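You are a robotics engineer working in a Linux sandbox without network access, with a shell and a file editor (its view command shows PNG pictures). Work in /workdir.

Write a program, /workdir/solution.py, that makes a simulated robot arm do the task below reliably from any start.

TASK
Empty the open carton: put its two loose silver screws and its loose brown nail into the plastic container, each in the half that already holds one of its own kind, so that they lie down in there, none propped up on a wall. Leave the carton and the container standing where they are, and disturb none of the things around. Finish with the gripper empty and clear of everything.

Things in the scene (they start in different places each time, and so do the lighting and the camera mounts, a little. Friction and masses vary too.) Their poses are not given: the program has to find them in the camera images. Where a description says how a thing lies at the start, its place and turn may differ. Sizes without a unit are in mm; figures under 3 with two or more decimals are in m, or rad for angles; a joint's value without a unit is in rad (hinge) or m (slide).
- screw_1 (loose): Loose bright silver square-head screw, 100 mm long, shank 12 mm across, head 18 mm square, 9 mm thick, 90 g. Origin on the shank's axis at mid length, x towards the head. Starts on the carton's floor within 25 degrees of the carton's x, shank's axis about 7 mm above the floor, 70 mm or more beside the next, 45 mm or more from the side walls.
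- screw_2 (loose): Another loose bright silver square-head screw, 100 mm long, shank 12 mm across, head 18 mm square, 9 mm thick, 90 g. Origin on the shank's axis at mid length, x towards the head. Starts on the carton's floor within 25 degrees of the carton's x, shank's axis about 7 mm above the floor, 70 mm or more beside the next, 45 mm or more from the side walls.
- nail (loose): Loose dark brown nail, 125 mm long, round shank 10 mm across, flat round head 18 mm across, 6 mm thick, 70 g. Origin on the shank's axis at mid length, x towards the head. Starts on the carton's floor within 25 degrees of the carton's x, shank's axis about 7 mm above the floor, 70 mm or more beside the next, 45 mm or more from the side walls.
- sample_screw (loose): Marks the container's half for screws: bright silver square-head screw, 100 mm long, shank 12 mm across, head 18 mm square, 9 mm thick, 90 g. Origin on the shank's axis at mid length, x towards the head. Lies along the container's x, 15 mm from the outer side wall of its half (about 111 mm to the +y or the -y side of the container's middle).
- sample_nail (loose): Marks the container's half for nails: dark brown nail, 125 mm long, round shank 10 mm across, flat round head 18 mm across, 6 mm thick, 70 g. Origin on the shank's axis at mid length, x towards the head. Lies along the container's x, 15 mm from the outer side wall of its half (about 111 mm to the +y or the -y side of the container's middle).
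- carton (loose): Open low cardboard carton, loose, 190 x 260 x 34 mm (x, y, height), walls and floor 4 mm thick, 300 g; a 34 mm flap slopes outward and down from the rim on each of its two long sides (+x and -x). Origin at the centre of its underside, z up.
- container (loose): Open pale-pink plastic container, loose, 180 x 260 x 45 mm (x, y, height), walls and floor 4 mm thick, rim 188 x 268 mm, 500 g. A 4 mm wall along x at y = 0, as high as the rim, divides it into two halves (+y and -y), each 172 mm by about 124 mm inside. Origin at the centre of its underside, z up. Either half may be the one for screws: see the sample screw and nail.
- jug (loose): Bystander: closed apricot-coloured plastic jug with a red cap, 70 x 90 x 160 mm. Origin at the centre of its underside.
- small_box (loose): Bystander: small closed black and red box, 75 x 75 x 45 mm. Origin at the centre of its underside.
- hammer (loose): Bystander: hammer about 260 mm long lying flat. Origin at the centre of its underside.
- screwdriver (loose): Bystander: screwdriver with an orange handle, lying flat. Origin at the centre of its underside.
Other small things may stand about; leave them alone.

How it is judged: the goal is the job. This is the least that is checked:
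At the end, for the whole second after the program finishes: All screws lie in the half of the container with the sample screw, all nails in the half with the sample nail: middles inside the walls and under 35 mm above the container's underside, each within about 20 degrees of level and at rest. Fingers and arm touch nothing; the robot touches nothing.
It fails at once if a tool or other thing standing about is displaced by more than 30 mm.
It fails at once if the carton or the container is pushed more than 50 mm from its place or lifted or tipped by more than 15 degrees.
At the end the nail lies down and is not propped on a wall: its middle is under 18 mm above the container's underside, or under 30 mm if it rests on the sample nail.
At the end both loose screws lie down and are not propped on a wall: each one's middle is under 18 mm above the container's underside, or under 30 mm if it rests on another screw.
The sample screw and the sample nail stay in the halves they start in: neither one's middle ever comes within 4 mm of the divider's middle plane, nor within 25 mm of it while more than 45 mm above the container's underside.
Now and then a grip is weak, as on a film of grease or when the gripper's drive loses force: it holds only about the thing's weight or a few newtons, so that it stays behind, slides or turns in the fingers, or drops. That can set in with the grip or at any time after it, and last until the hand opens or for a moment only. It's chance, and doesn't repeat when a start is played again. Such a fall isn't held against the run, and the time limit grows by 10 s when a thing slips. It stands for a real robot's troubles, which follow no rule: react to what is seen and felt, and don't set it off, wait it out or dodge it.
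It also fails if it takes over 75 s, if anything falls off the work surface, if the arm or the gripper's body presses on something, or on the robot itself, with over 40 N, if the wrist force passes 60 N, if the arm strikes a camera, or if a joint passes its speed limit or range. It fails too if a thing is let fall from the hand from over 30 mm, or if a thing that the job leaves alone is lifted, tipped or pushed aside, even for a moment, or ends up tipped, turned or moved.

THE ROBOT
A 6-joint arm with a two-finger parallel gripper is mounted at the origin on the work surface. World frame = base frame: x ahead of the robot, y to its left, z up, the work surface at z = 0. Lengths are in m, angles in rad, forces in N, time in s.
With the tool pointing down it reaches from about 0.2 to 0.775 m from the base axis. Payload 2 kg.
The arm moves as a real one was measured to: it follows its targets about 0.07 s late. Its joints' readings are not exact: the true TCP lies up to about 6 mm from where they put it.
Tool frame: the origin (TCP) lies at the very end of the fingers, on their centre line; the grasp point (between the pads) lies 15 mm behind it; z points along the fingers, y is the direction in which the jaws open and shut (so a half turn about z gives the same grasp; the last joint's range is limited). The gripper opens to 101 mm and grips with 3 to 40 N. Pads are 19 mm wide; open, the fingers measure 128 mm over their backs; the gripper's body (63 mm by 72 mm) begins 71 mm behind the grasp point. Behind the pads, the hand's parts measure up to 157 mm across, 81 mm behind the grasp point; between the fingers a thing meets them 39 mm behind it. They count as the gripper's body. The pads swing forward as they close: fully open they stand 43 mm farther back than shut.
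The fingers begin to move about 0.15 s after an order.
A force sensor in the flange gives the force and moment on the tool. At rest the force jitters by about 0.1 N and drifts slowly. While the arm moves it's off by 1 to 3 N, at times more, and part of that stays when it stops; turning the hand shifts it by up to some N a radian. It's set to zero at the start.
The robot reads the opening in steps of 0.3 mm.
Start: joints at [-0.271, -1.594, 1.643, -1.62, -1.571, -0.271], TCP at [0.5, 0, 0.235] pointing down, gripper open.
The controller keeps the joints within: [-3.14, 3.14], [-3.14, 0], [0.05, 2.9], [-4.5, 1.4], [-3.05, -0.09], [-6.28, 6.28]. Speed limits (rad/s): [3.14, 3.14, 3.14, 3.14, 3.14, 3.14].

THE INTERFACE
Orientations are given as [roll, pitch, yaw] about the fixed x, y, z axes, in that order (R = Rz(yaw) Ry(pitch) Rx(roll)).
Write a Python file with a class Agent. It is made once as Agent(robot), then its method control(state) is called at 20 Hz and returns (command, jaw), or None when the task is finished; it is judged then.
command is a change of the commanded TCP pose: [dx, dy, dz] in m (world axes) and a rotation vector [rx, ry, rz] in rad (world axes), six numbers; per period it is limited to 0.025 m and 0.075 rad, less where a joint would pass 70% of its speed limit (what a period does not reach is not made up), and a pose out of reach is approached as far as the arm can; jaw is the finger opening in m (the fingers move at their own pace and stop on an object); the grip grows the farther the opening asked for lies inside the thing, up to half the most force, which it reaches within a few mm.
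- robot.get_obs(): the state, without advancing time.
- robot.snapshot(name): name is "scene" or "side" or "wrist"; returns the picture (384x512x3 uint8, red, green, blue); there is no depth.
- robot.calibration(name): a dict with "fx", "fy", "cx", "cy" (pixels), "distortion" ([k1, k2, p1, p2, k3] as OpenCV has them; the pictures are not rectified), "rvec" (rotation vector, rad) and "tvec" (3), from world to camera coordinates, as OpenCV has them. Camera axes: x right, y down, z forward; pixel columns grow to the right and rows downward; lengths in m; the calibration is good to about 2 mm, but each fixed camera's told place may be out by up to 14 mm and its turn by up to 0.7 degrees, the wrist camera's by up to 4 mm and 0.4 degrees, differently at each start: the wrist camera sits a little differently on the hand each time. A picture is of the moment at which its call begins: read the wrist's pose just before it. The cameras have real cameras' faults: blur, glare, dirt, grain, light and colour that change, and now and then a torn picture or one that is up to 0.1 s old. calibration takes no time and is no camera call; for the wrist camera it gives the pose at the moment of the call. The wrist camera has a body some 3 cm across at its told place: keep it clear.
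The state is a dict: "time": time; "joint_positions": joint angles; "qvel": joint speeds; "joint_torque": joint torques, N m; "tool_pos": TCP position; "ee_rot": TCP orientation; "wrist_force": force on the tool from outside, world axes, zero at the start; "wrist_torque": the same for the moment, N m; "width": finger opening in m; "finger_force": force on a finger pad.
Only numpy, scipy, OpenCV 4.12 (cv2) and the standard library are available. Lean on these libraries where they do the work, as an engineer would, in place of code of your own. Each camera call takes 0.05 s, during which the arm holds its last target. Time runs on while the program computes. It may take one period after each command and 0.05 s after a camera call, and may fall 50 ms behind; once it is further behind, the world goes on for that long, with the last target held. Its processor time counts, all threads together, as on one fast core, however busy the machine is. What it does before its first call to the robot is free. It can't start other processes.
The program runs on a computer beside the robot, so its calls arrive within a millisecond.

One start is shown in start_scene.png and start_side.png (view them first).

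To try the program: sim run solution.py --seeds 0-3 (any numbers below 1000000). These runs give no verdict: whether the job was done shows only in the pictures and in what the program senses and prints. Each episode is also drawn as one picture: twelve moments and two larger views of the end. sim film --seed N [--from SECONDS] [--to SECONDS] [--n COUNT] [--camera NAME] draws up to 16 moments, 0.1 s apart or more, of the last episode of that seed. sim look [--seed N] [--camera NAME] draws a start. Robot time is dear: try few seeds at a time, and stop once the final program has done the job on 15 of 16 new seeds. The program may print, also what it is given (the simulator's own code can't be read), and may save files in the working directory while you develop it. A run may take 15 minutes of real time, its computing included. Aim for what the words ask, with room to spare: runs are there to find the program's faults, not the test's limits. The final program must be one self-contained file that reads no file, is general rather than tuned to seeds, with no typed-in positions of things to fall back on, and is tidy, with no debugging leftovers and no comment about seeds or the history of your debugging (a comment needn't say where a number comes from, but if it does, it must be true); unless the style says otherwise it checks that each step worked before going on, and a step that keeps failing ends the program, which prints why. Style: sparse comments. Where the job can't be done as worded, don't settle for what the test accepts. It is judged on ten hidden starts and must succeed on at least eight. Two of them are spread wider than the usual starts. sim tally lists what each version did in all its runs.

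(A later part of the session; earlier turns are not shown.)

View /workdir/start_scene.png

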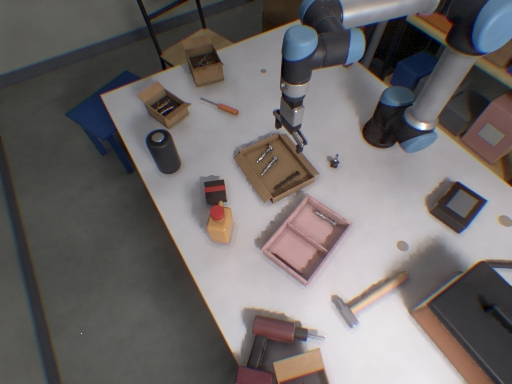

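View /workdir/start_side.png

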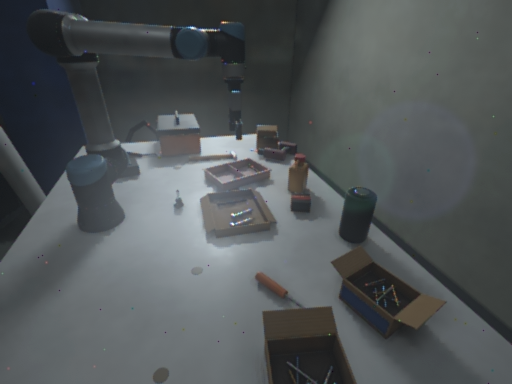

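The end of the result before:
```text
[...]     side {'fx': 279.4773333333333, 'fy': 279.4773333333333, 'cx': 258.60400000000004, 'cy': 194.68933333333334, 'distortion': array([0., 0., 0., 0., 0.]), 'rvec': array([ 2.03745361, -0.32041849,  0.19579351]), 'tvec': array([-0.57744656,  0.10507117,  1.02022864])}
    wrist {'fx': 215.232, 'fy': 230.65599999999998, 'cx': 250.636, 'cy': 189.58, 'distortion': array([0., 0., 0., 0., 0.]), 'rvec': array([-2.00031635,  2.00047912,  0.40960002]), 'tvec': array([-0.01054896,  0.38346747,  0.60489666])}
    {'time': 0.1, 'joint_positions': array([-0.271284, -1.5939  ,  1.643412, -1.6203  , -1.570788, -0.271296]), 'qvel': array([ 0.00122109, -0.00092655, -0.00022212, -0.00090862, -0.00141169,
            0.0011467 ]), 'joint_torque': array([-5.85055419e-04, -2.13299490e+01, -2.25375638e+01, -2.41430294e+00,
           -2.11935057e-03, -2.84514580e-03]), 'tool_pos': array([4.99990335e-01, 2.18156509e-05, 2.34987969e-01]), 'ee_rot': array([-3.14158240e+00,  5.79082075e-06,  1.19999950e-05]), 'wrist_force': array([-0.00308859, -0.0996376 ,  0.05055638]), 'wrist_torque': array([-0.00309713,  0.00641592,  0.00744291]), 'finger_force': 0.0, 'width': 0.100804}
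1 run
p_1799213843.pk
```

```bash
cd /workdir; python3 -c "
import pickle,glob,numpy as np,cv2
from scipy.spatial.transform import Rotation as R
np.set_printoptions(precision=4,suppress=True)
o=pickle.load(open(glob.glob('d/p_*')[0],'rb'))
for n,(st,c,im) in o.items():
    Rm=R.from_rotvec(c['rvec']).as_matrix(); print(n,-Rm.T@c['tvec']); print(Rm.T)
cv2.imwrite('m.png',cv2.resize(im[...,::-1],None,fx=2.5,fy=2.5,interpolation=cv2.INTER_CUBIC))
"; ls pics
```

View /workdir/m.png

```text
scene [0.9111 0.4992 1.0438]
[[-0.848   0.447  -0.2846]
 [ 0.5298  0.7283 -0.4347]
 [ 0.0129 -0.5194 -0.8544]]
side [ 0.2856 -0.9891  0.5705]
[[ 0.9514 -0.1423  0.2732]
 [-0.308  -0.4449  0.841 ]
 [ 0.0019 -0.8842 -0.4671]]
wrist [ 0.5899 -0.0112  0.4061]
[[-0.0003 -0.9199 -0.392 ]
 [-1.     -0.0001  0.0011]
 [-0.0011  0.392  -0.9199]]
look_1.png
look_2.png
look_3.png
look_4.png
look_5.png
look_6.png
look_7.png
look_8.png
```

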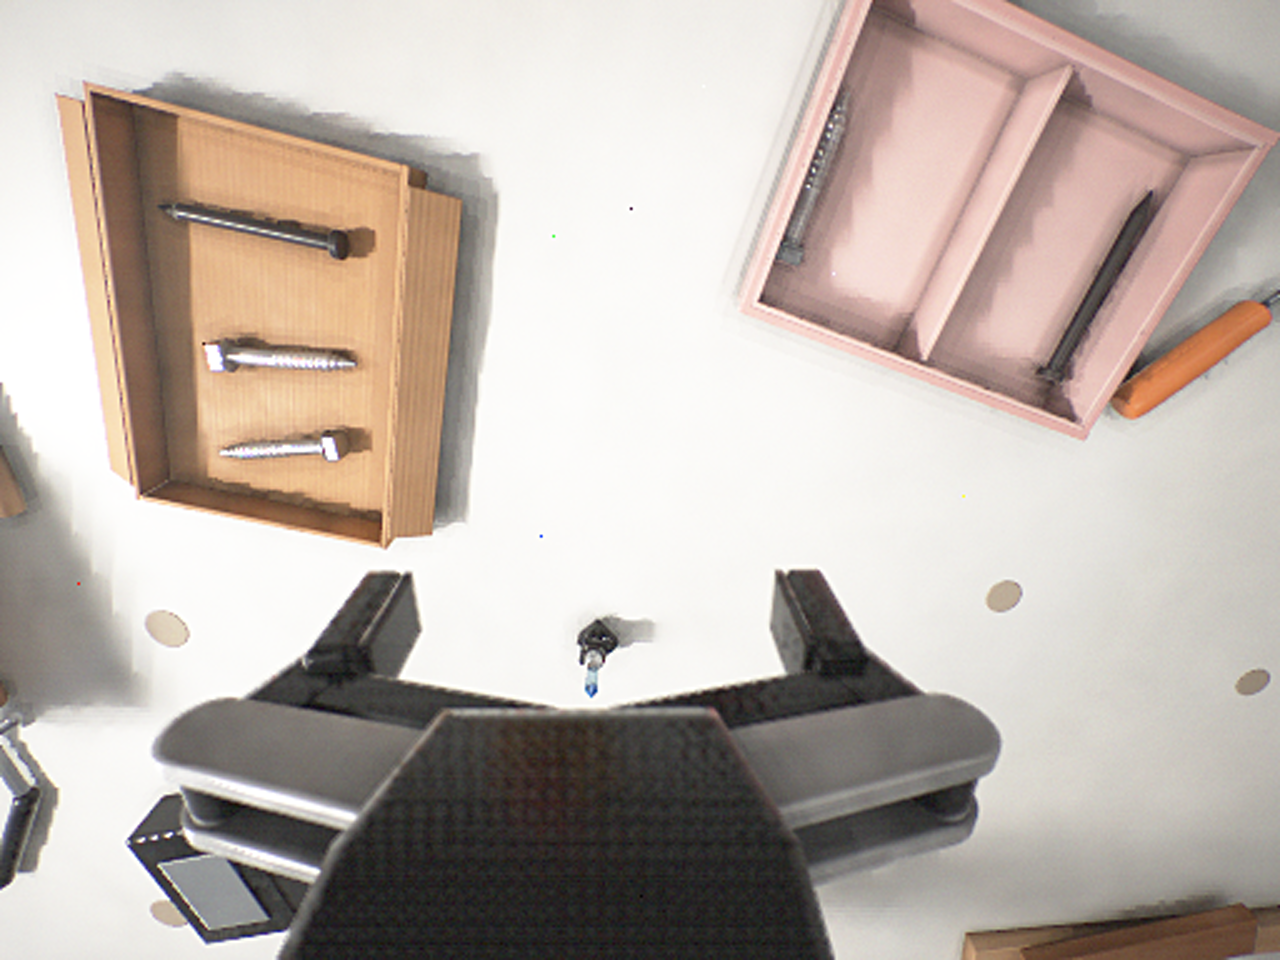

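```bash
cd /workdir; time (for s in $(seq 6 29); do for c in scene wrist; do p=$(sim look --seed $s --camera $c | cut -d' ' -f2); cp $p d/look_${c}_$s.png; done; done); for s in 0 1 2 3 4 5; do cp pics/look_$((s+1)).png d/look_scene_$s.png; done
python3 -c "
import cv2,numpy as np
im=[cv2.imread(f'd/look_wrist_{i}.png')[:290] for i in range(6,30)]
cv2.imwrite('m.png',np.vstack([np.hstack(im[k:k+4]) for k in range(0,24,4)]))
import pickle,glob
o=pickle.load(open(glob.glob('d/p_*')[0],'rb'));c=o['scene'][1]
K=np.array([[c['fx'],0,c['cx']],[0,c['fy'],c['cy']],[0,0,1]])
X,Y=np.meshgrid(np.arange(0.1,0.95,.003),np.arange(-.55,.55,.003),indexing='ij')
uv=cv2.projectPoints(np.stack([X,Y,X*0+.03],-1).reshape(-1,3),c['rvec'],c['tvec'],K,c['distortion'])[0].reshape(*X.shape,2).astype('f4')
im=[cv2.remap(cv2.imread(f'd/look_scene_{i}.png'),uv,None,1) for i in range(30)]
cv2.imwrite('m2.png',np.vstack([np.hstack(im[k:k+5]) for k in range(0,30,5)]))
"
```

View /workdir/m.png

View /workdir/m2.png

```text

real	0m47.883s
user	0m1.121s
sys	0m0.290s
```

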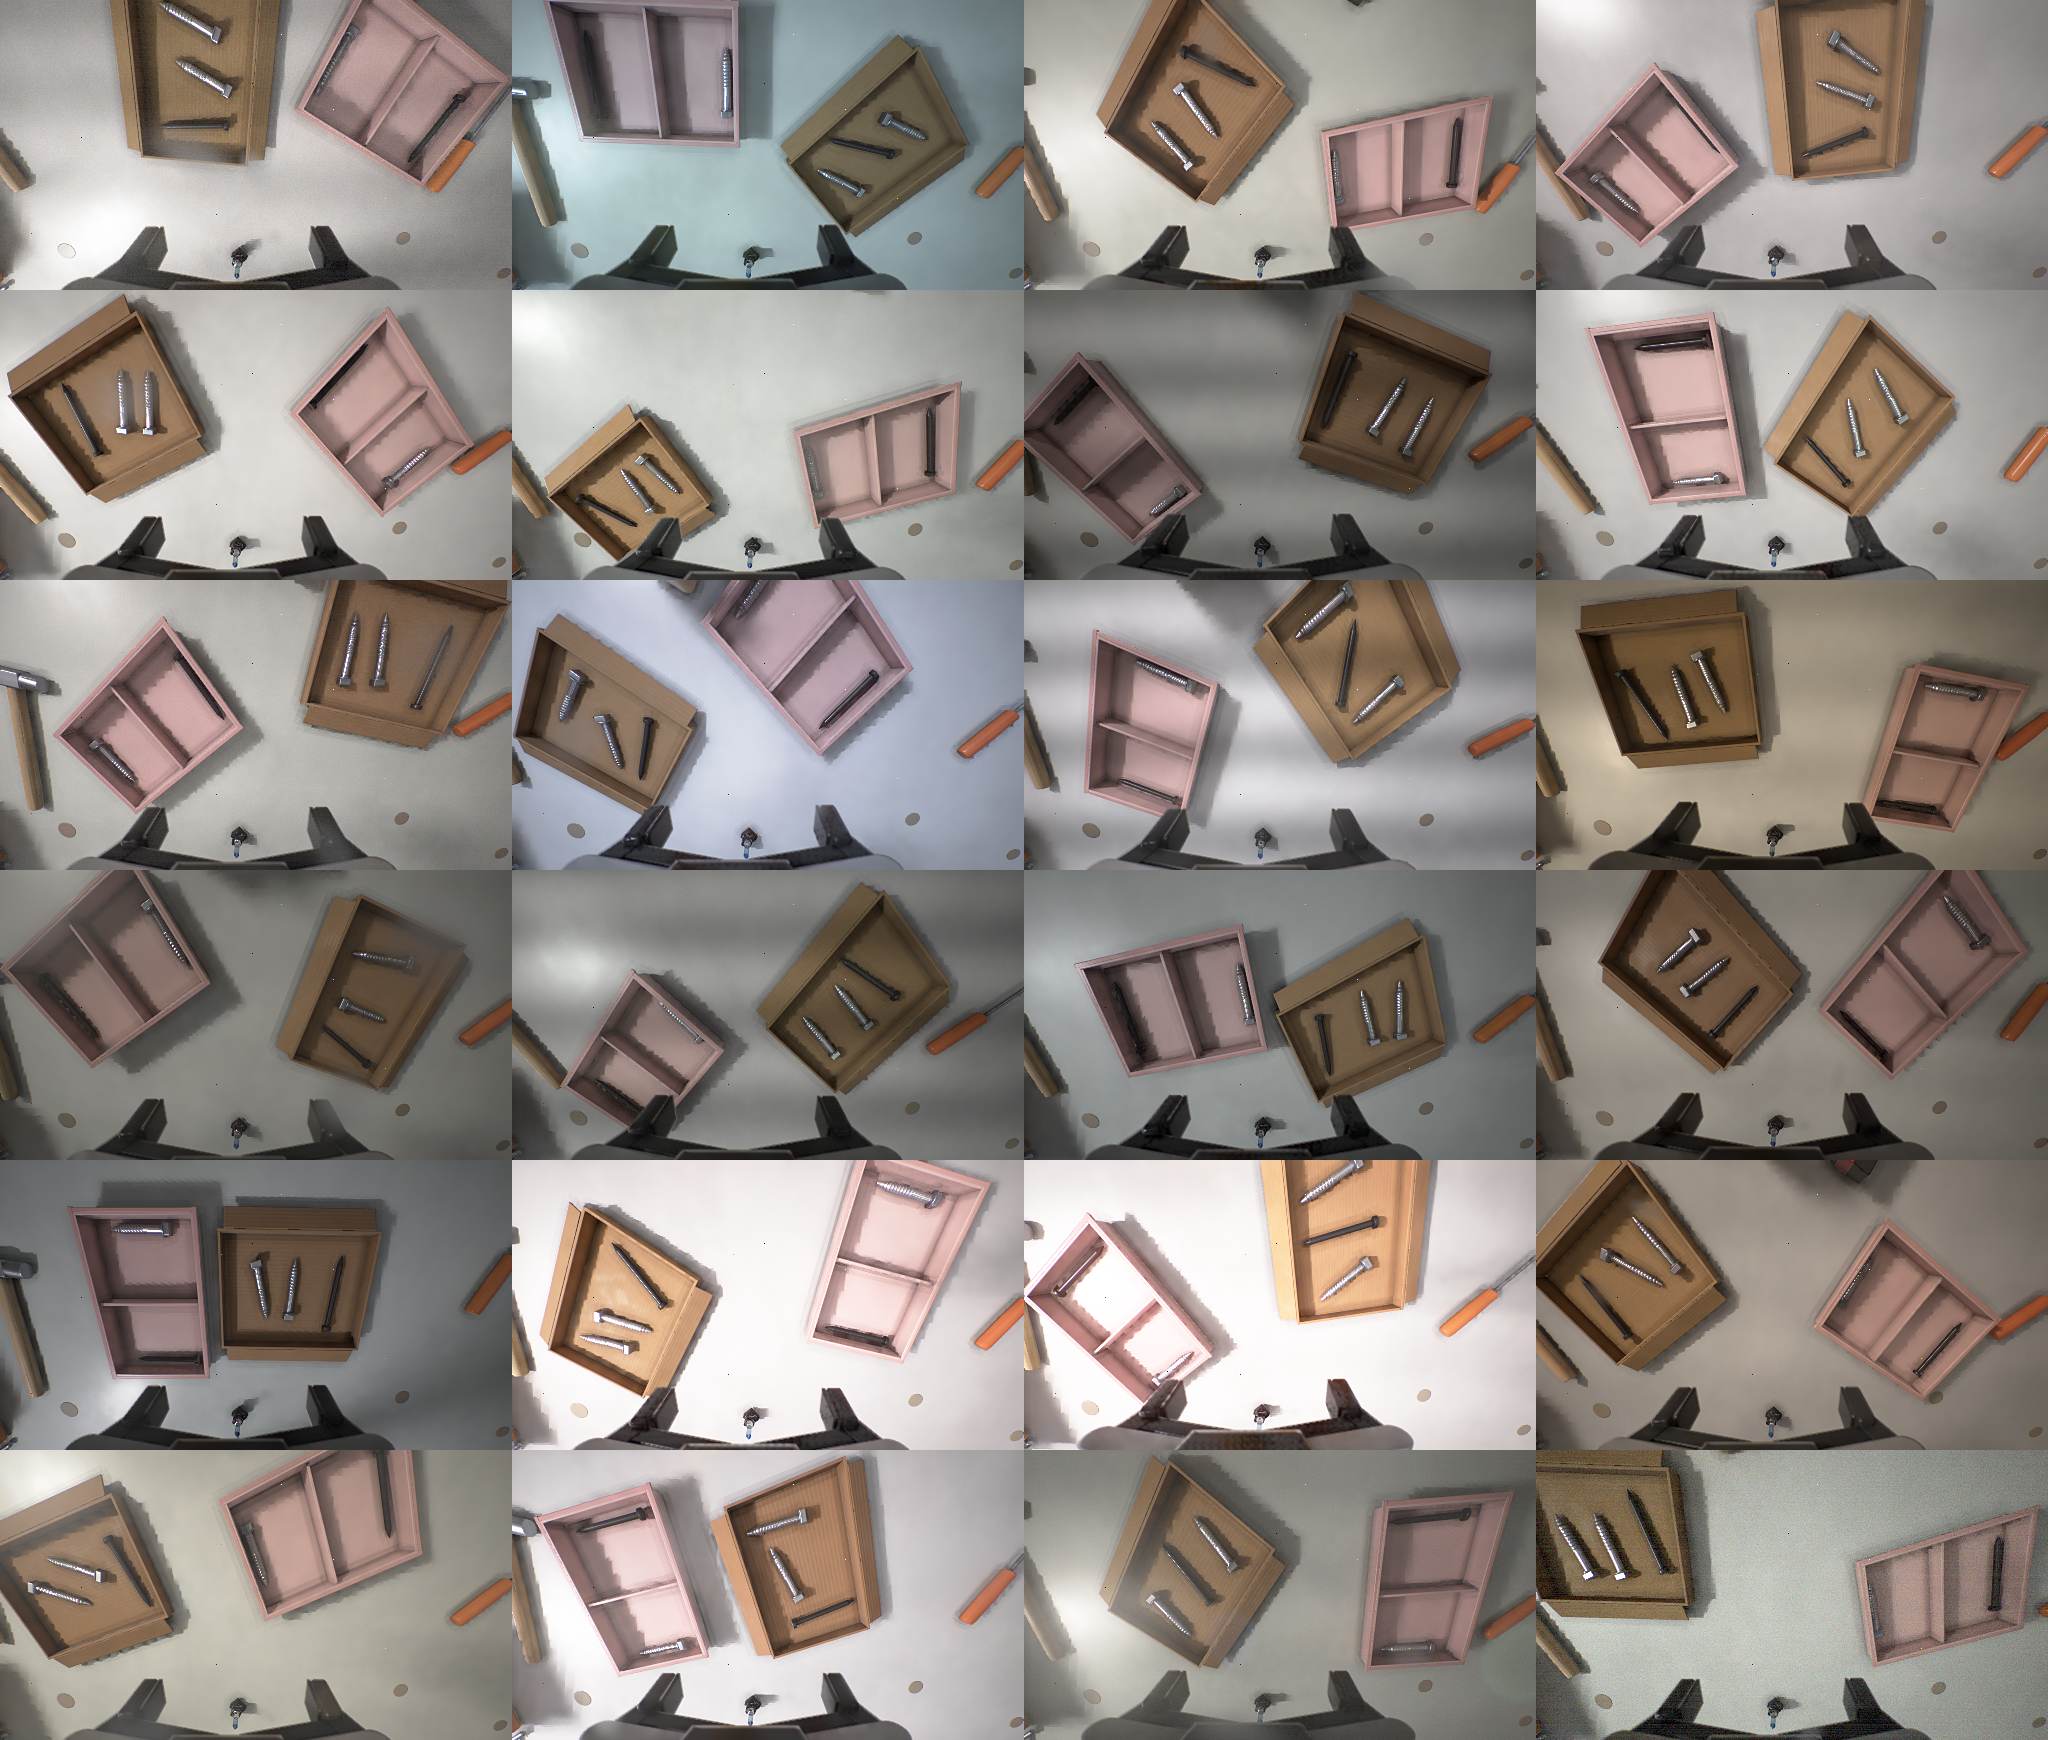

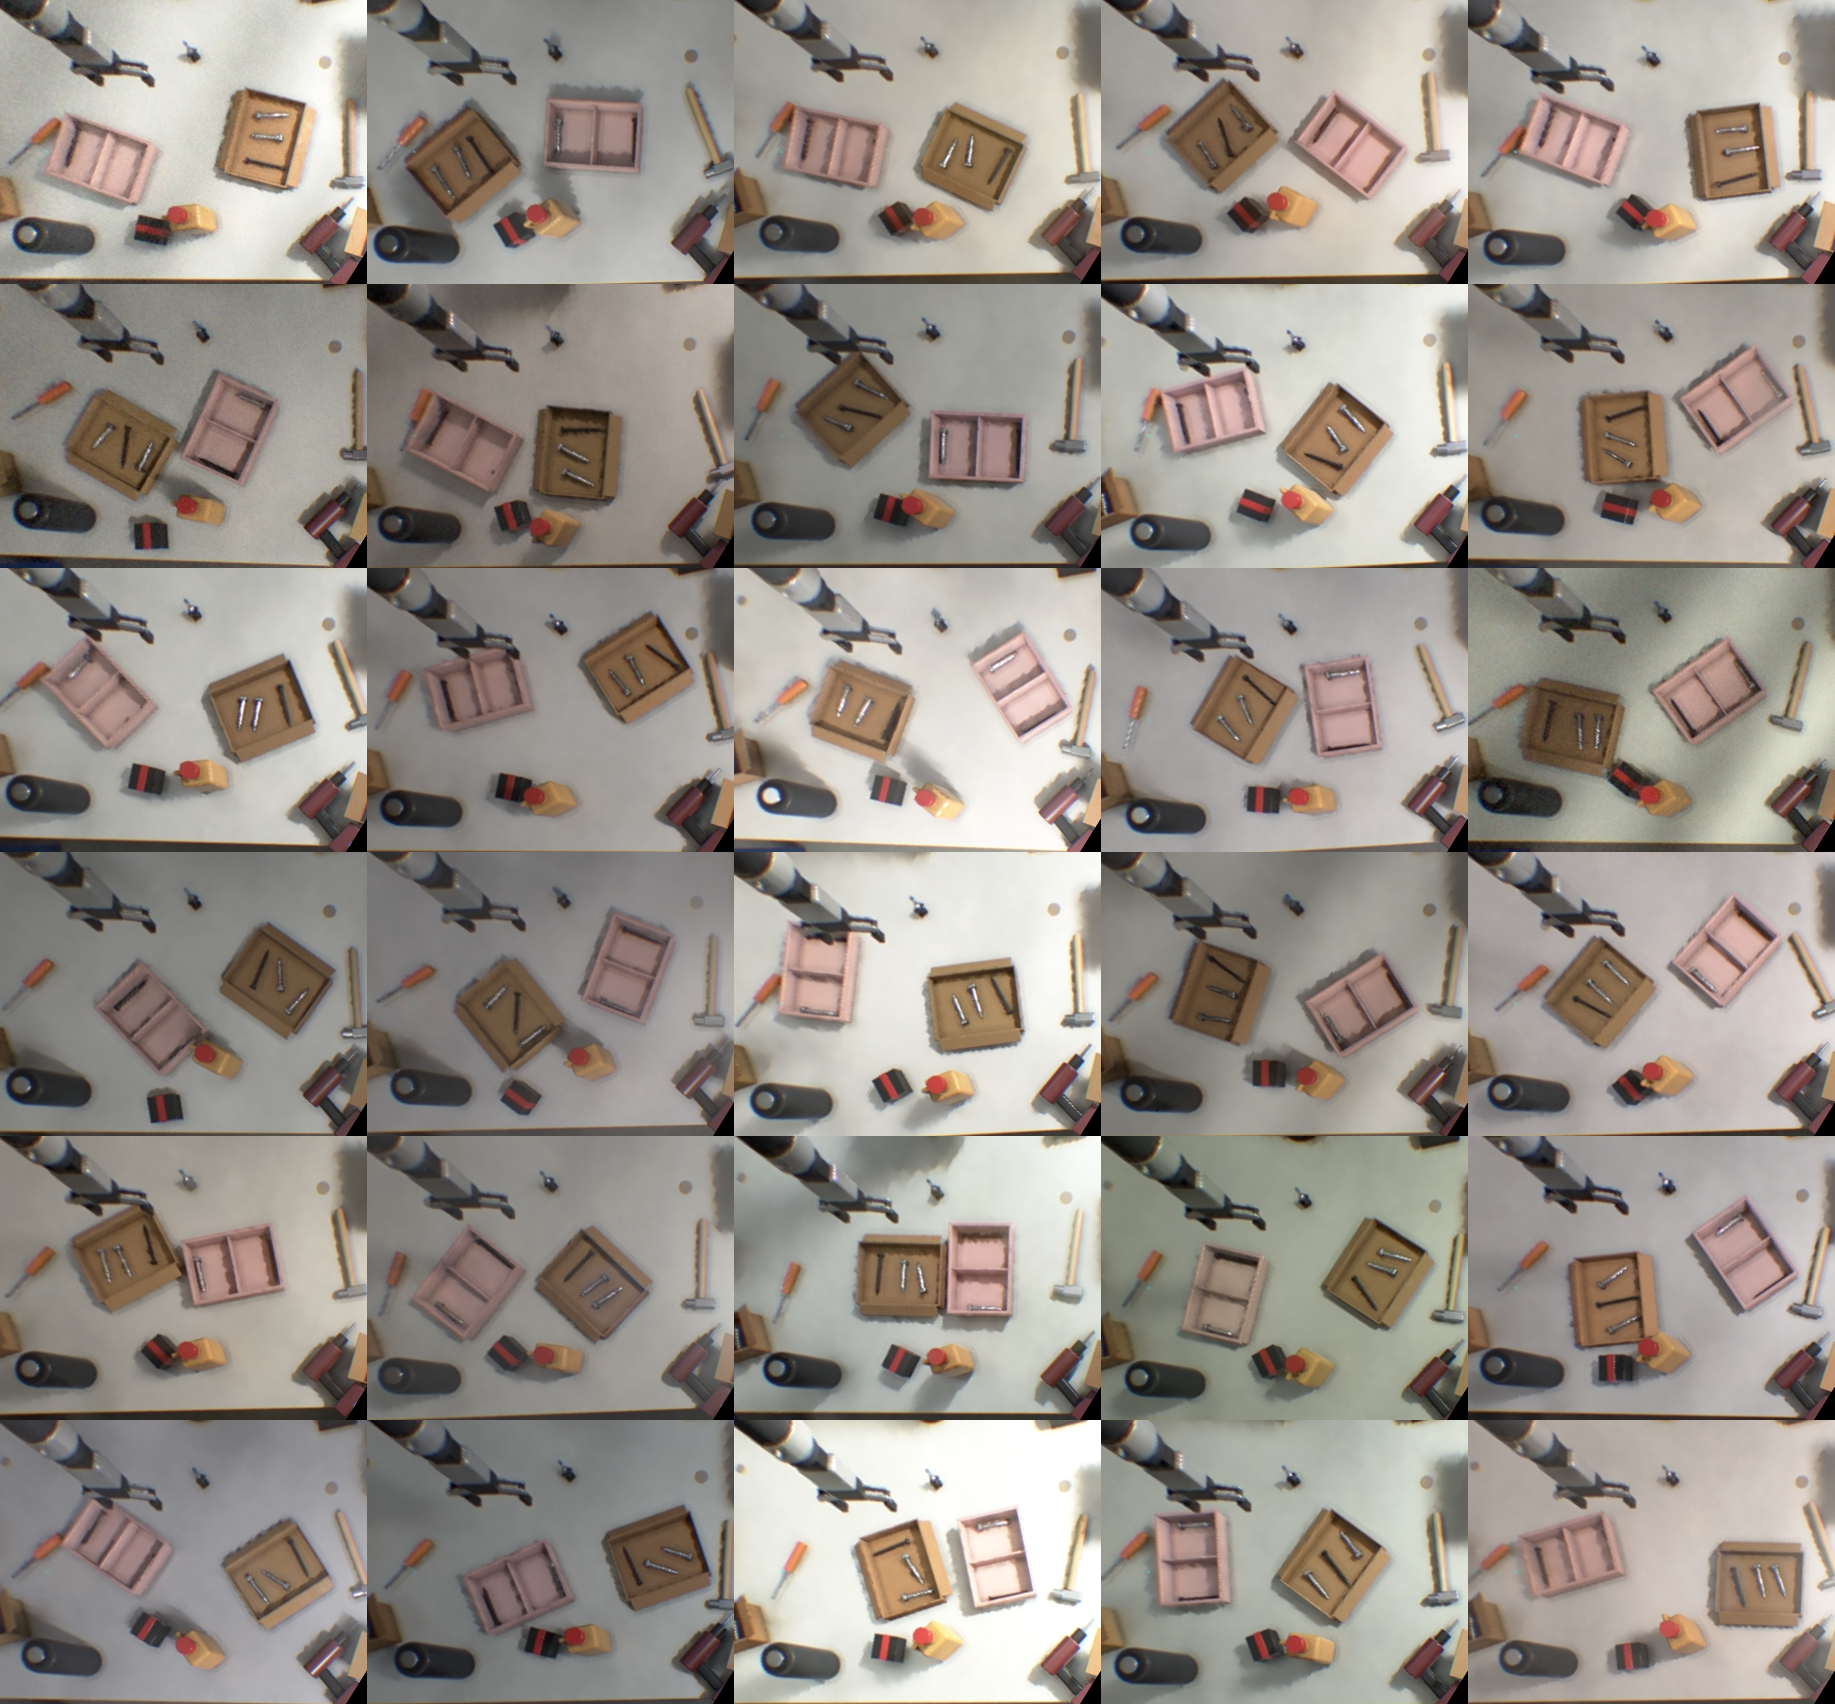

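```bash
cd /workdir; cat > vis.py <<'E'
import cv2
import numpy as np
from scipy.ndimage import map_coordinates
from scipy.optimize import minimize
from scipy.spatial.transform import Rotation

def axes(yaw):
    c, s = np.cos(yaw), np.sin(yaw)
    return np.array([[c, -s], [s, c]])

def wrap(a, period=2*np.pi):
    return (a + period/2) % period - period/2

class View:
    def __init__(self, image, cal):
        self.image = image; self.cal = cal
        self.R = Rotation.from_rotvec(cal['rvec']).as_matrix()
        self.eye = -self.R.T @ cal['tvec']
    def pixels(self, pts):
        c=self.cal
        p = (pts - self.eye) @ self.R.T
        z=np.maximum(p[...,2],1e-3)
        x, y = p[..., 0]/z, p[..., 1]/z
        k1,k2,p1,p2,k3=c['distortion']
        r=x*x+y*y; g=1+r*(k1+r*(k2+r*k3))
        x,y=x*g+2*p1*x*y+p2*(r+2*x*x), y*g+p1*(r+2*y*y)+2*p2*x*y
        return np.stack([c['fx']*x+c['cx'], c['fy']*y+c['cy']], -1).astype(np.float32)
    def plan(self, centre, yaw, half, z, step):
        u, v = [np.arange(-round(h/step), round(h/step)+1)*step for h in half]
        xy = np.stack(np.meshgrid(u, v), -1) @ axes(yaw).T + centre
        uv = self.pixels(np.dstack([xy, np.full(xy.shape[:2], z)]))
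        return cv2.remap(self.image, uv, None, cv2.INTER_LINEAR, borderMode=cv2.BORDER_REPLICATE), xy

def find_boxes(view):
    step=0.005
    img, xy = view.plan((0.5,0), 0, (0.42,0.6), 0.03, step)
    lg = np.log(cv2.GaussianBlur(img,(0,0),0.8).astype(np.float32)+8)
    red, yellow = lg[...,0]-lg[...,1], lg[...,1]-lg[...,2]
    red -= np.median(red); yellow -= np.median(yellow)
    lit = lg[...,1] > np.median(lg[...,1]) - 1.3
    masks = dict(container=(red>0.05)&(red<0.45)&(yellow<0.6*red)&lit, carton=(red>0.08)&(red<0.5)&(yellow>0.8*red)&lit)
    out={}
    g=np.stack(np.meshgrid(*[np.arange(-42,43)*step]*2),-1)
    for n,half in (('container',(0.094,0.134)),('carton',(0.125,0.13))):
        best=(-1,)
        for yaw in np.radians(np.arange(0,180,5)):
            d=(np.abs(g@axes(yaw))-half).max(-1)
            k=((d<0)-0.7*((d>0.005)&(d<0.03)))/(d<0).sum()
            s=cv2.filter2D(masks[n].astype(np.float32),-1,k,borderType=cv2.BORDER_CONSTANT)
            _,m,_,(j,i)=cv2.minMaxLoc(s)
            if m>best[0]: best=(m,xy[i,j],yaw)
        out[n]=best
    return out,img,masks

def stand_out(img, size):
    bg = cv2.medianBlur(img, size).astype(np.float32)+6
    c = cv2.GaussianBlur(img.astype(np.float32),(0,0),0.8)+6
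    r = np.log(c/bg)
    lum = r.mean(-1)
    chroma = np.linalg.norm(r-lum[...,None],axis=-1)
    return lum,chroma
E
cat > t1.py <<'E'
from vis import *
import pickle,glob,time
o=pickle.load(open(glob.glob('d/p_*')[0],'rb'))
T=[];W=[]
for s in range(30):
    v=View(cv2.imread(f'd/look_scene_{s}.png')[...,::-1].copy(),o['scene'][1])
    t=time.time();b,img,m=find_boxes(v);print(s,round(time.time()-t,2),[round(x[0],2) for x in b.values()])
    img=cv2.resize(img,None,fx=2,fy=2)
    for n,half in (('container',(0.094,0.134)),('carton',(0.125,0.13))):
        c=np.array([[1,1],[1,-1],[-1,-1],[-1,1]])*half@axes(b[n][2]).T+b[n][1]
        cv2.polylines(img,[((c-[.08,-.6])/.0025).astype('i4')],1,(0,255,0) if n=='carton' else (0,0,255))
    T.append(img[60:420,40:300,::-1])
    if s>=6:
        v=View(cv2.imread(f'd/look_wrist_{s}.png')[...,::-1].copy(),o['wrist'][1])
        row=[]
        for n in b:
            im,_=v.plan(b[n][1],b[n][2],(.15,.15),.011,.0015)
            l,c=stand_out(im,25)
            row+=[im[...,::-1],np.dstack([np.clip(c*800,0,255),np.clip(l*400,0,255),np.clip(-l*250,0,255)]).astype('u1')]
        W.append(np.hstack(row))
cv2.imwrite('m.png',np.vstack([np.hstack(T[k:k+8]) for k in range(0,24,8)]+[np.hstack(T[22:30])]))
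cv2.imwrite('m2.png',np.vstack([np.hstack(W[k:k+2]) for k in range(0,24,2)]))
E
python3 t1.py
```

View /workdir/m.png

View /workdir/m2.png

```text
0 0.16 [0.9, 0.84]
1 0.16 [0.85, 0.89]
2 0.16 [0.9, 0.93]
3 0.16 [0.84, 0.86]
4 0.16 [0.89, 0.81]
5 0.16 [0.89, 0.89]
6 0.16 [0.89, 0.93]
7 0.16 [0.87, 0.9]
8 0.16 [0.86, 0.79]
9 0.15 [0.87, 0.92]
10 0.16 [0.88, 0.83]
11 0.16 [0.86, 0.87]
12 0.15 [0.95, 0.8]
13 0.16 [0.92, 0.83]
14 0.16 [0.87, 0.71]
15 0.16 [0.91, 0.9]
16 0.16 [0.89, 0.9]
17 0.16 [0.84, 0.89]
18 0.16 [0.87, 0.85]
19 0.16 [0.86, 0.88]
20 0.16 [0.88, 0.9]
21 0.16 [0.86, 0.41]
22 0.16 [0.88, 0.83]
23 0.16 [0.9, 0.88]
24 0.16 [0.92, 0.86]
25 0.16 [0.92, 0.87]
26 0.16 [0.9, 0.83]
27 0.16 [0.82, 0.85]
28 0.16 [0.85, 0.9]
29 0.16 [0.92, 0.78]
```

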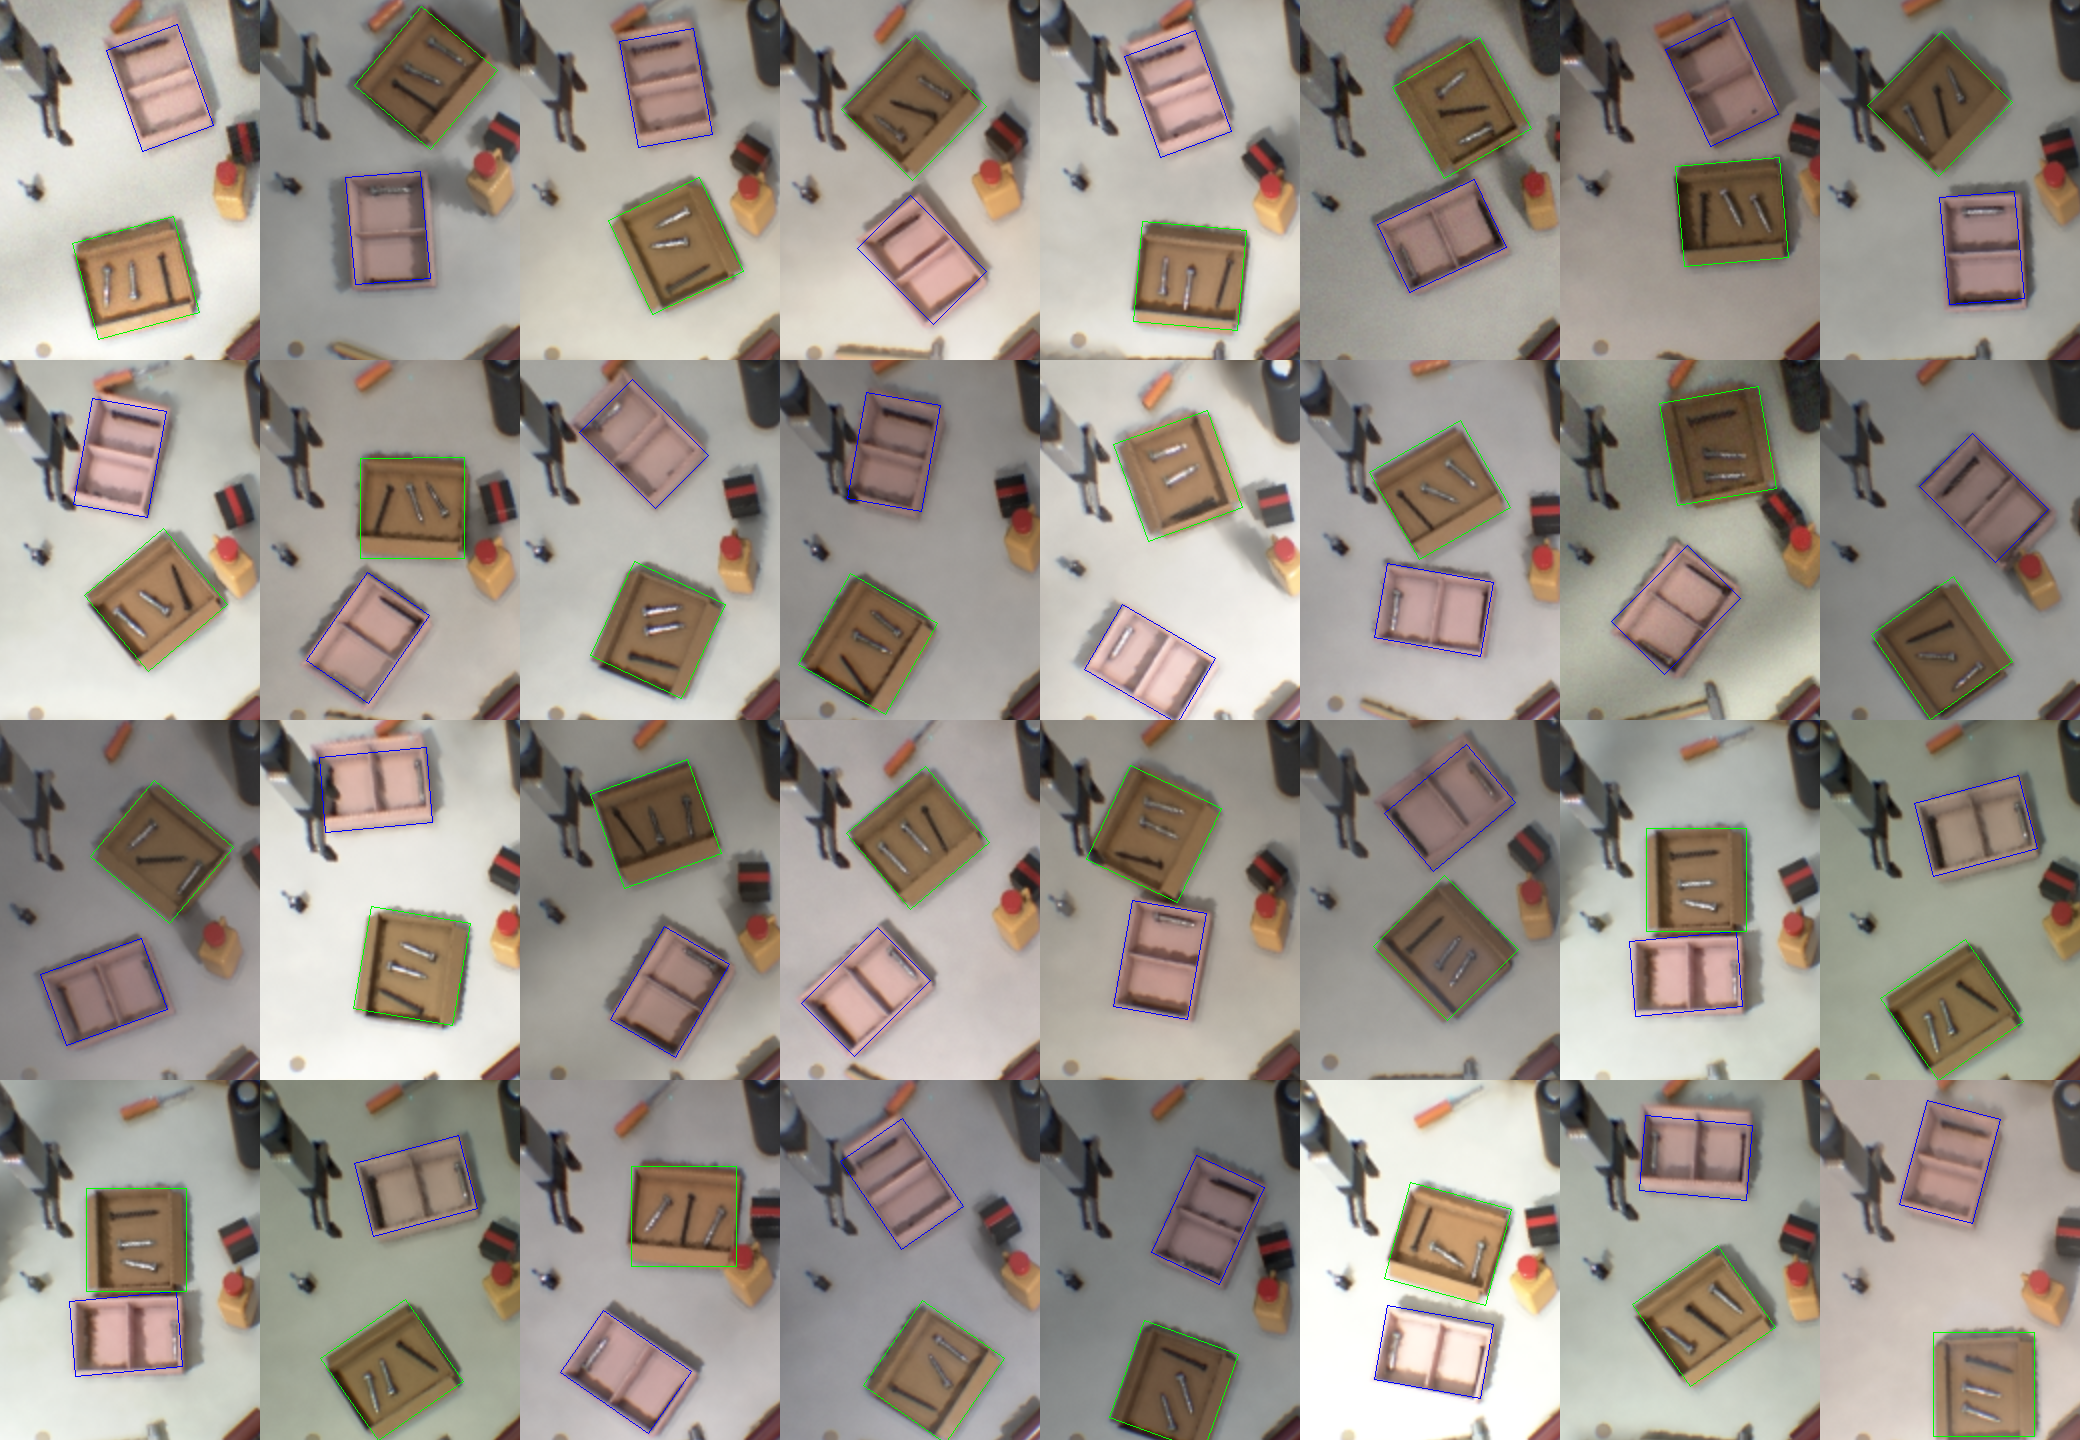

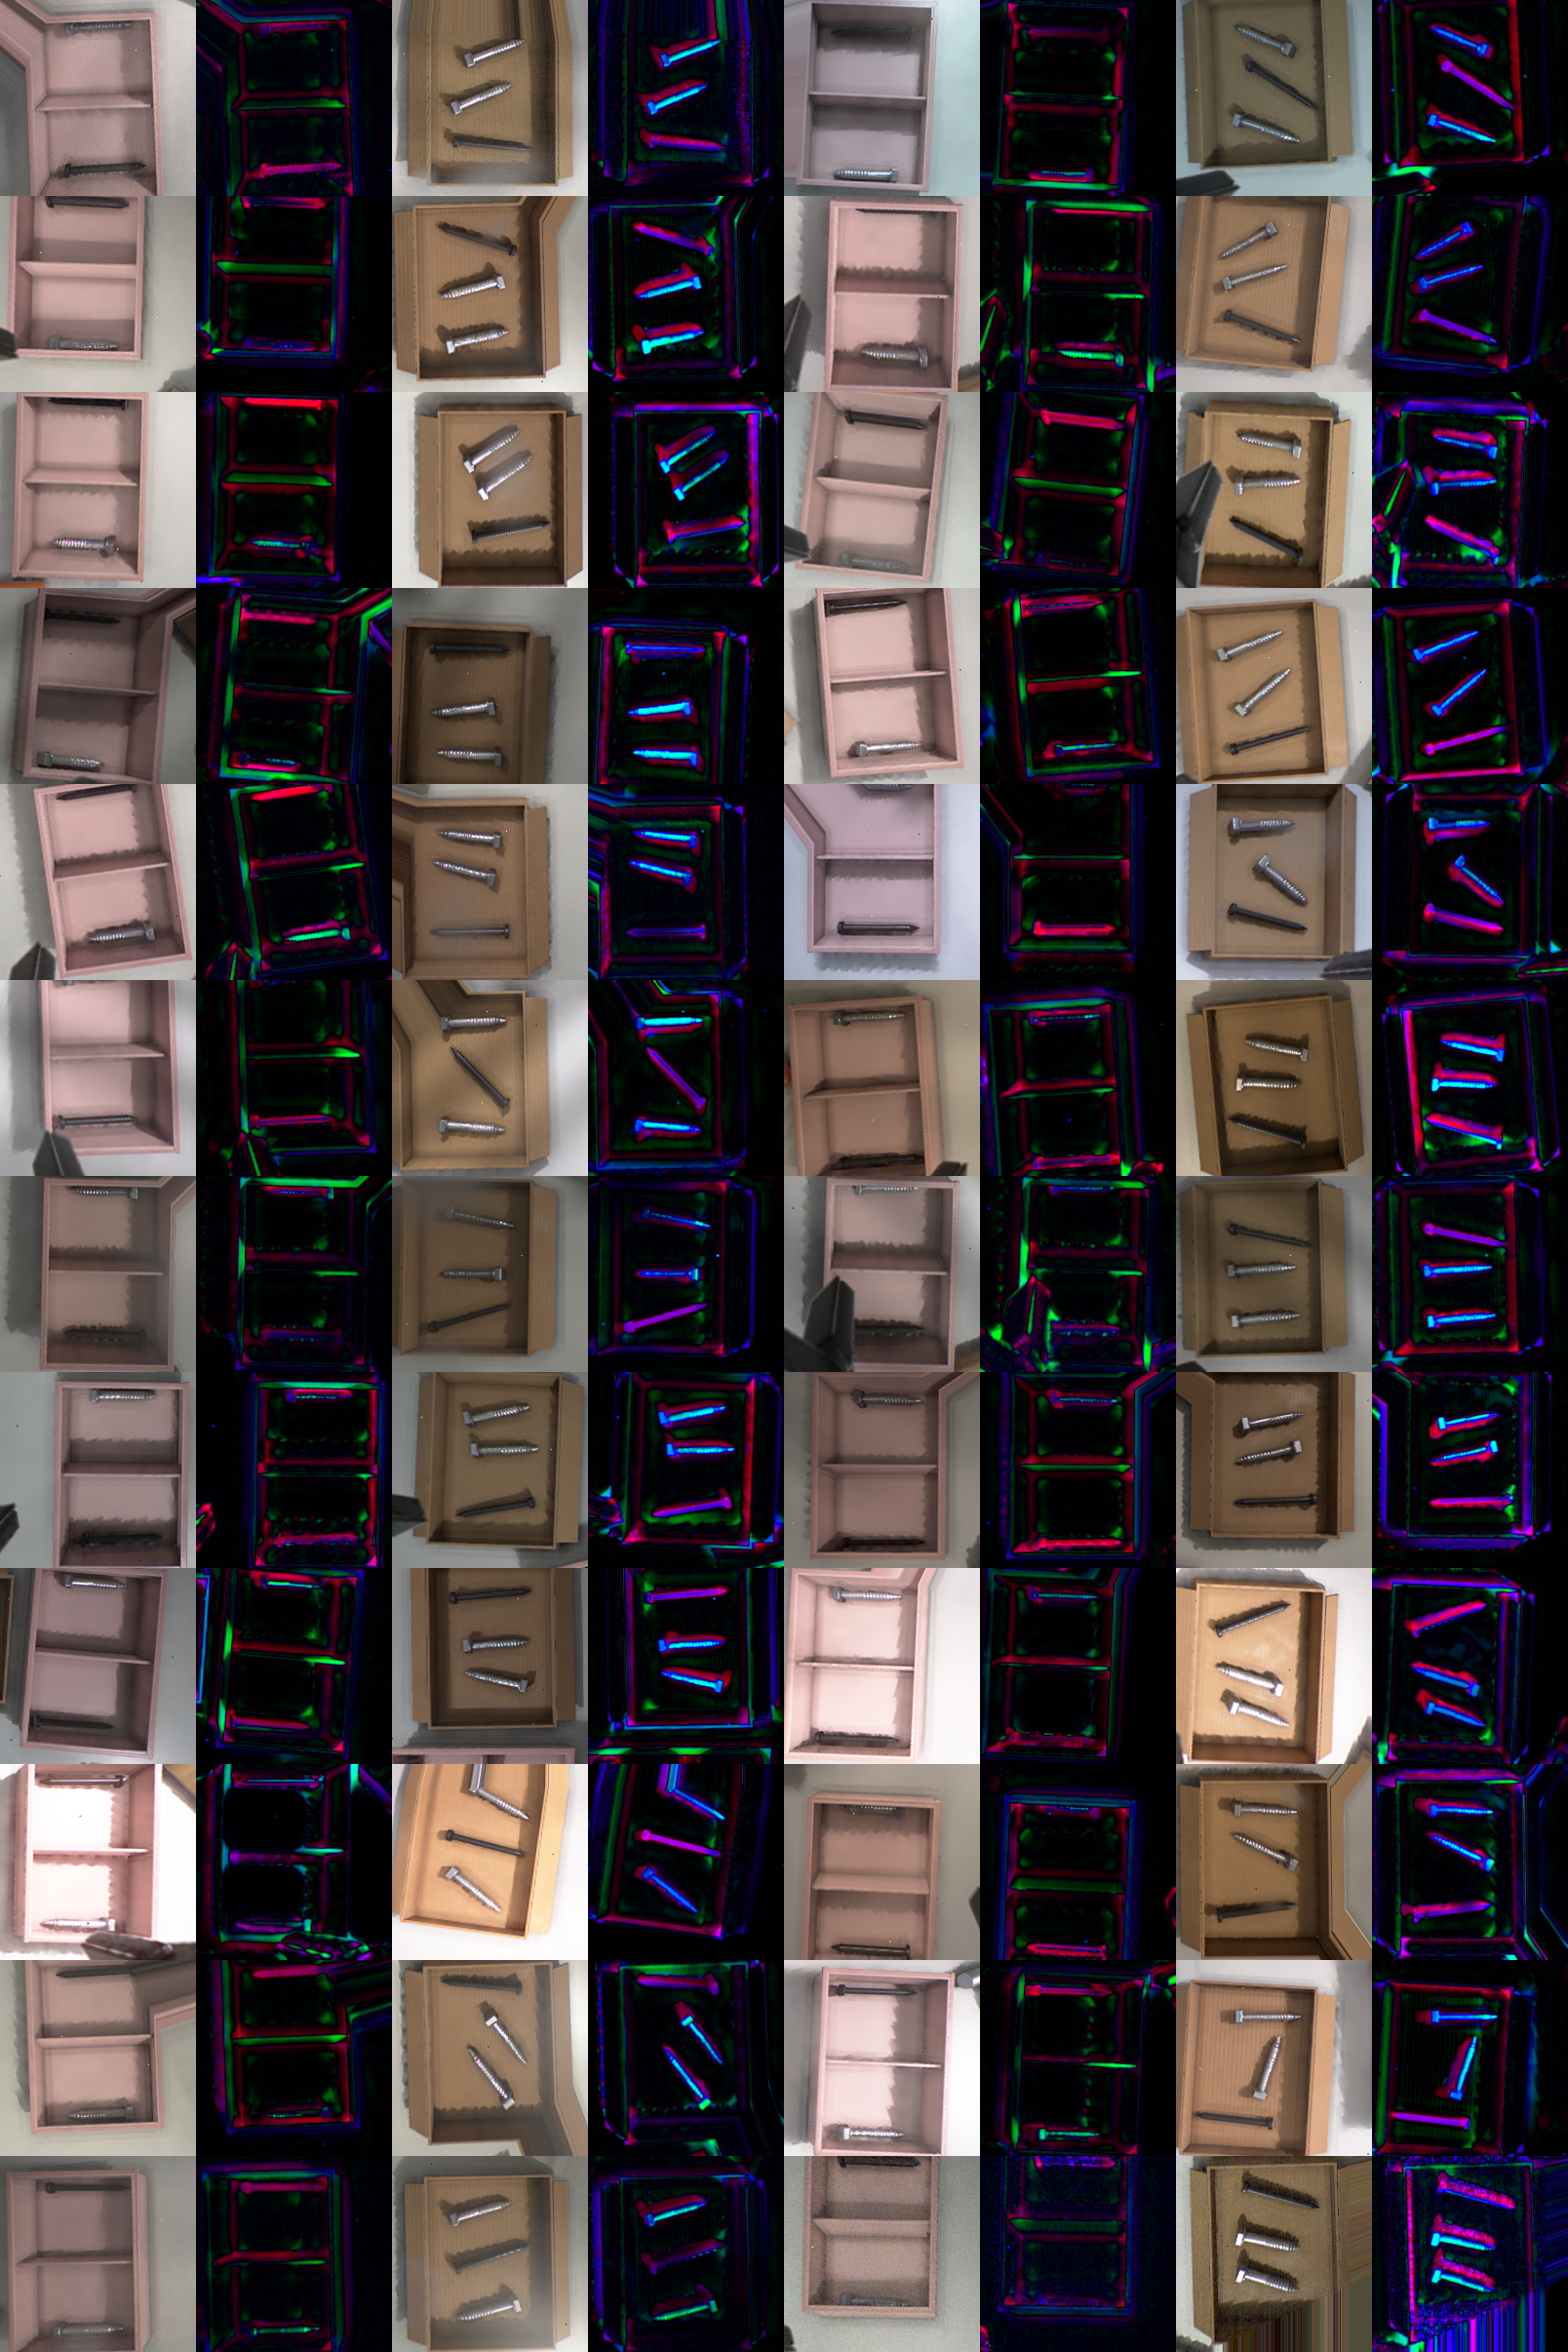

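```bash
cd /workdir; sed -i 's/(yellow>0.8\*red)/(yellow>0.55*red)/; s/(yellow<0.6\*red)/(yellow<0.55*red)/' vis.py; python3 t1.py | awk '{printf "%s%s ",$3,$4}'; cat > exp.py <<'E'
exec(open('/workdir/vis.py').read())
import pickle,time
DT=0.05
def warm(img):
    lg=np.log(cv2.GaussianBlur(img.astype(np.float32),(0,0),0.8)+6)
    return lg[...,0]-0.5*(lg[...,1]+lg[...,2])
def bars(view,c,yaw):
    img,xy=view.plan(c,yaw,(.13,.13),.011,.002)
    w=warm(img); f=warm(cv2.medianBlur(img,21))-w
    g=np.stack(np.meshgrid(*[np.arange(-26,27)*.002]*2),-1)
    S=[]
    A=np.radians(np.arange(0,180,3))
    for a in A:
        d=np.abs(g@axes(a)); k=(d[...,0]<.05)&(d[...,1]<.005)
        S.append(cv2.filter2D(f,-1,k/k.sum()))
    S=np.array(S); S[:,np.abs(xy-c).max(-1)>.1]=0
    out=[]
    for _ in range(3):
        a,i,j=np.unravel_index(S.argmax(),S.shape); out.append((xy[i,j],yaw+A[a],S[a,i,j]))
        S[:,np.linalg.norm(xy-xy[i,j],axis=-1)<.04]=0
    return out
class Agent:
    def __init__(s,r):
        s.r=r; s.st=r.get_obs(); s.pos=s.st['tool_pos'].copy(); s.yaw=0.; s.jaw=.101; s.g=s.run(); s.log=[]; s.pics=[]
    def control(s,st):
        s.st=st; s.log.append((st,s.pos.copy(),s.yaw,s.jaw))
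        o=next(s.g,None)
        if o is None: pickle.dump((s.pics,s.log),open(f'/workdir/d/e_{time.time_ns()}.pk','wb'))
        return o
    def step(s,p=None,y=None):
        p=s.pos if p is None else p; y=s.yaw if y is None else y
        c=np.r_[p-s.pos,0,0,y-s.yaw]; s.pos,s.yaw=np.array(p),y
        return c,s.jaw
    def wait(s,t):
        for _ in range(round(t/DT)): yield s.step()
    def move(s,p,y=None,v=.35):
        p=np.array(p,float); y=s.yaw if y is None else y; p0,y0=s.pos,s.yaw
        T=max(np.linalg.norm(p-p0)/v,abs(y-y0)/1.4); n=max(1,int(np.ceil(T/DT)))
        u=np.cumsum(np.convolve(np.ones(n),np.hanning(8)[1:-1])); u/=u[-1]
        for k in u: yield s.step(p0+k*(p-p0),y0+k*(y-y0))
    def snap(s,tag,n='wrist'):
        st=s.r.get_obs(); c=s.r.calibration(n); im=s.r.snapshot(n); s.pics.append((tag,st,c,im)); return View(im,c)
    def over(s,c,yaw,z,back,side=0,per=np.pi):
        y=s.yaw+wrap(yaw-s.yaw,per)
        yield from s.move([*(c+axes(y)@[-back,side]),z],y); yield from s.wait(.3)
    def touch(s,v=.015):
        yield from s.wait(.2)
        f0=s.st['wrist_force'][2]
        while s.st['wrist_force'][2]-f0<5 and s.pos[2]>-.01: yield s.step(s.pos-[0,0,v*DT])
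        print('touch',s.st['width'],s.st['tool_pos'],s.pos[2],s.st['wrist_force'],f0)
    def run(s):
        b=find_boxes(s.snap('scene','scene'))[0]; s.snap('start')
        _,cc,cy=b['container']; _,kc,ky=b['carton']
        yield from s.over(cc,cy,.2,.05); s.snap('container')
        yield from s.over(kc,ky,.24,.04,per=np.pi/2); v=s.snap('carton')
        P=bars(v,kc,ky); print(P)
        s.jaw=.034
        for k,(p,a,_) in enumerate(P):
            yield from s.over(p,a,.08,.03); s.snap('pre')
            yield from s.move([*p,.012],v=.15)
            yield from s.touch()
            z=s.st['tool_pos'][2]
            if k==0 and CAL:
                for w in (.02,.05):
                    yield from s.move([*p,z+.006],v=.1); s.jaw=w; yield from s.wait(.6); yield from s.touch()
                yield from s.move([*p,z+.006],v=.1); s.jaw=.034
            yield from s.move([*p,z+.005],v=.1); s.snap('down')
            s.jaw=0; yield from s.wait(.8); s.snap('shut')
            yield from s.move([*p,.085],v=.2); yield from s.wait(.2); s.snap('held'); print('held',s.st['width'],s.st['finger_force'])
            q=[(cc+kc)/2, cc+axes(cy)@[0,.05], cc+axes(cy)@[-.07,-.05]][k]
            yield from s.move([*q,.085],s.yaw if k<2 else s.yaw+wrap(cy-s.yaw,np.pi),v=.25); s.snap('carry')
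            yield from s.move([*q,[.03,.06,.05][k]],v=.2)
            s.jaw=.034; yield from s.wait(.5)
            yield from s.move([*q,.12],v=.3)
        s.jaw=.101
        yield from s.over(cc,cy,.2,.05); s.snap('container2')
        yield from s.over(cc,cy,.17,.05,.05); s.snap('container3')
        yield from s.over((cc+kc)/2,cy,.2,.05); s.snap('table')
        yield from s.over((cc+kc)/2,cy,.12,.05,.04); s.snap('table2')
CAL=True
E
sim run exp.py --seeds 0
```

```text
[0.9,0.93] [0.85,0.95] [0.9,0.94] [0.85,0.92] [0.89,0.9] [0.9,0.91] [0.89,0.95] [0.87,0.93] [0.86,0.88] [0.87,0.95] [0.88,0.88] [0.86,0.91] [0.95,0.88] [0.92,0.87] [0.87,0.85] [0.91,0.94] [0.89,0.91] [0.84,0.91] [0.86,0.91] [0.85,0.9] [0.88,0.93] [0.86,0.65] [0.87,0.93] [0.9,0.91] [0.92,0.94] [0.92,0.91] [0.9,0.89] [0.81,0.91] [0.85,0.93] [0.91,0.82] seed 0: ran (41.03 s, 0.13 s of it while the program computed)
  peaks (forces smoothed over 0.04 s; joint_speed as a share of its limit): {'wrist_N': 25.1, 'joint_speed': 0.44}
  printed:
    [(array([0.51316917, 0.24268921]), np.float64(1.5184364492350668), np.float32(0.24077515)), (array([0.59548092, 0.23305716]), np.float64(1.413716694115407), np.float32(0.22370057)), (array([0.44800385, 0.26222076]), np.float64(1.6231562043547265), np.float32(0.22327359))]
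    touch 0.034133000000000004 [ 0.51320339  0.24269969 -0.00354611] -0.004500000000000005 [  4.1288683  -11.24930261  11.70930294] -0.022763869923495002
    touch 0.020097 [ 0.51338977  0.24269996 -0.00148434] -0.0027961071334054064 [  0.38587838 -13.55159603  19.17597392] -0.8465742486067226
    touch 0.050083 [ 0.51333807  0.24268394 -0.00758542] -0.008796107133405406 [  1.40437338 -12.75889749  18.02238084] -0.46076834698129504
    held 0.010527 17.84132282336941
    touch 0.034133000000000004 [ 0.59564664  0.23304632 -0.00392616] -0.005250000000000005 [  0.76792481 -13.59857112  16.28225721] -0.30743183612990893
    held 0.007656 22.413643933832645
    touch 0.034133000000000004 [ 0.44809188  0.26223277 -0.00346384] -0.004500000000000005 [  3.18832596 -11.63779961  15.39711822] 0.050182732162753166
    held 0.010527 18.060832895198473
seed 0 drawn, picture: /workdir/pics/film_2_0.png
1 run
```

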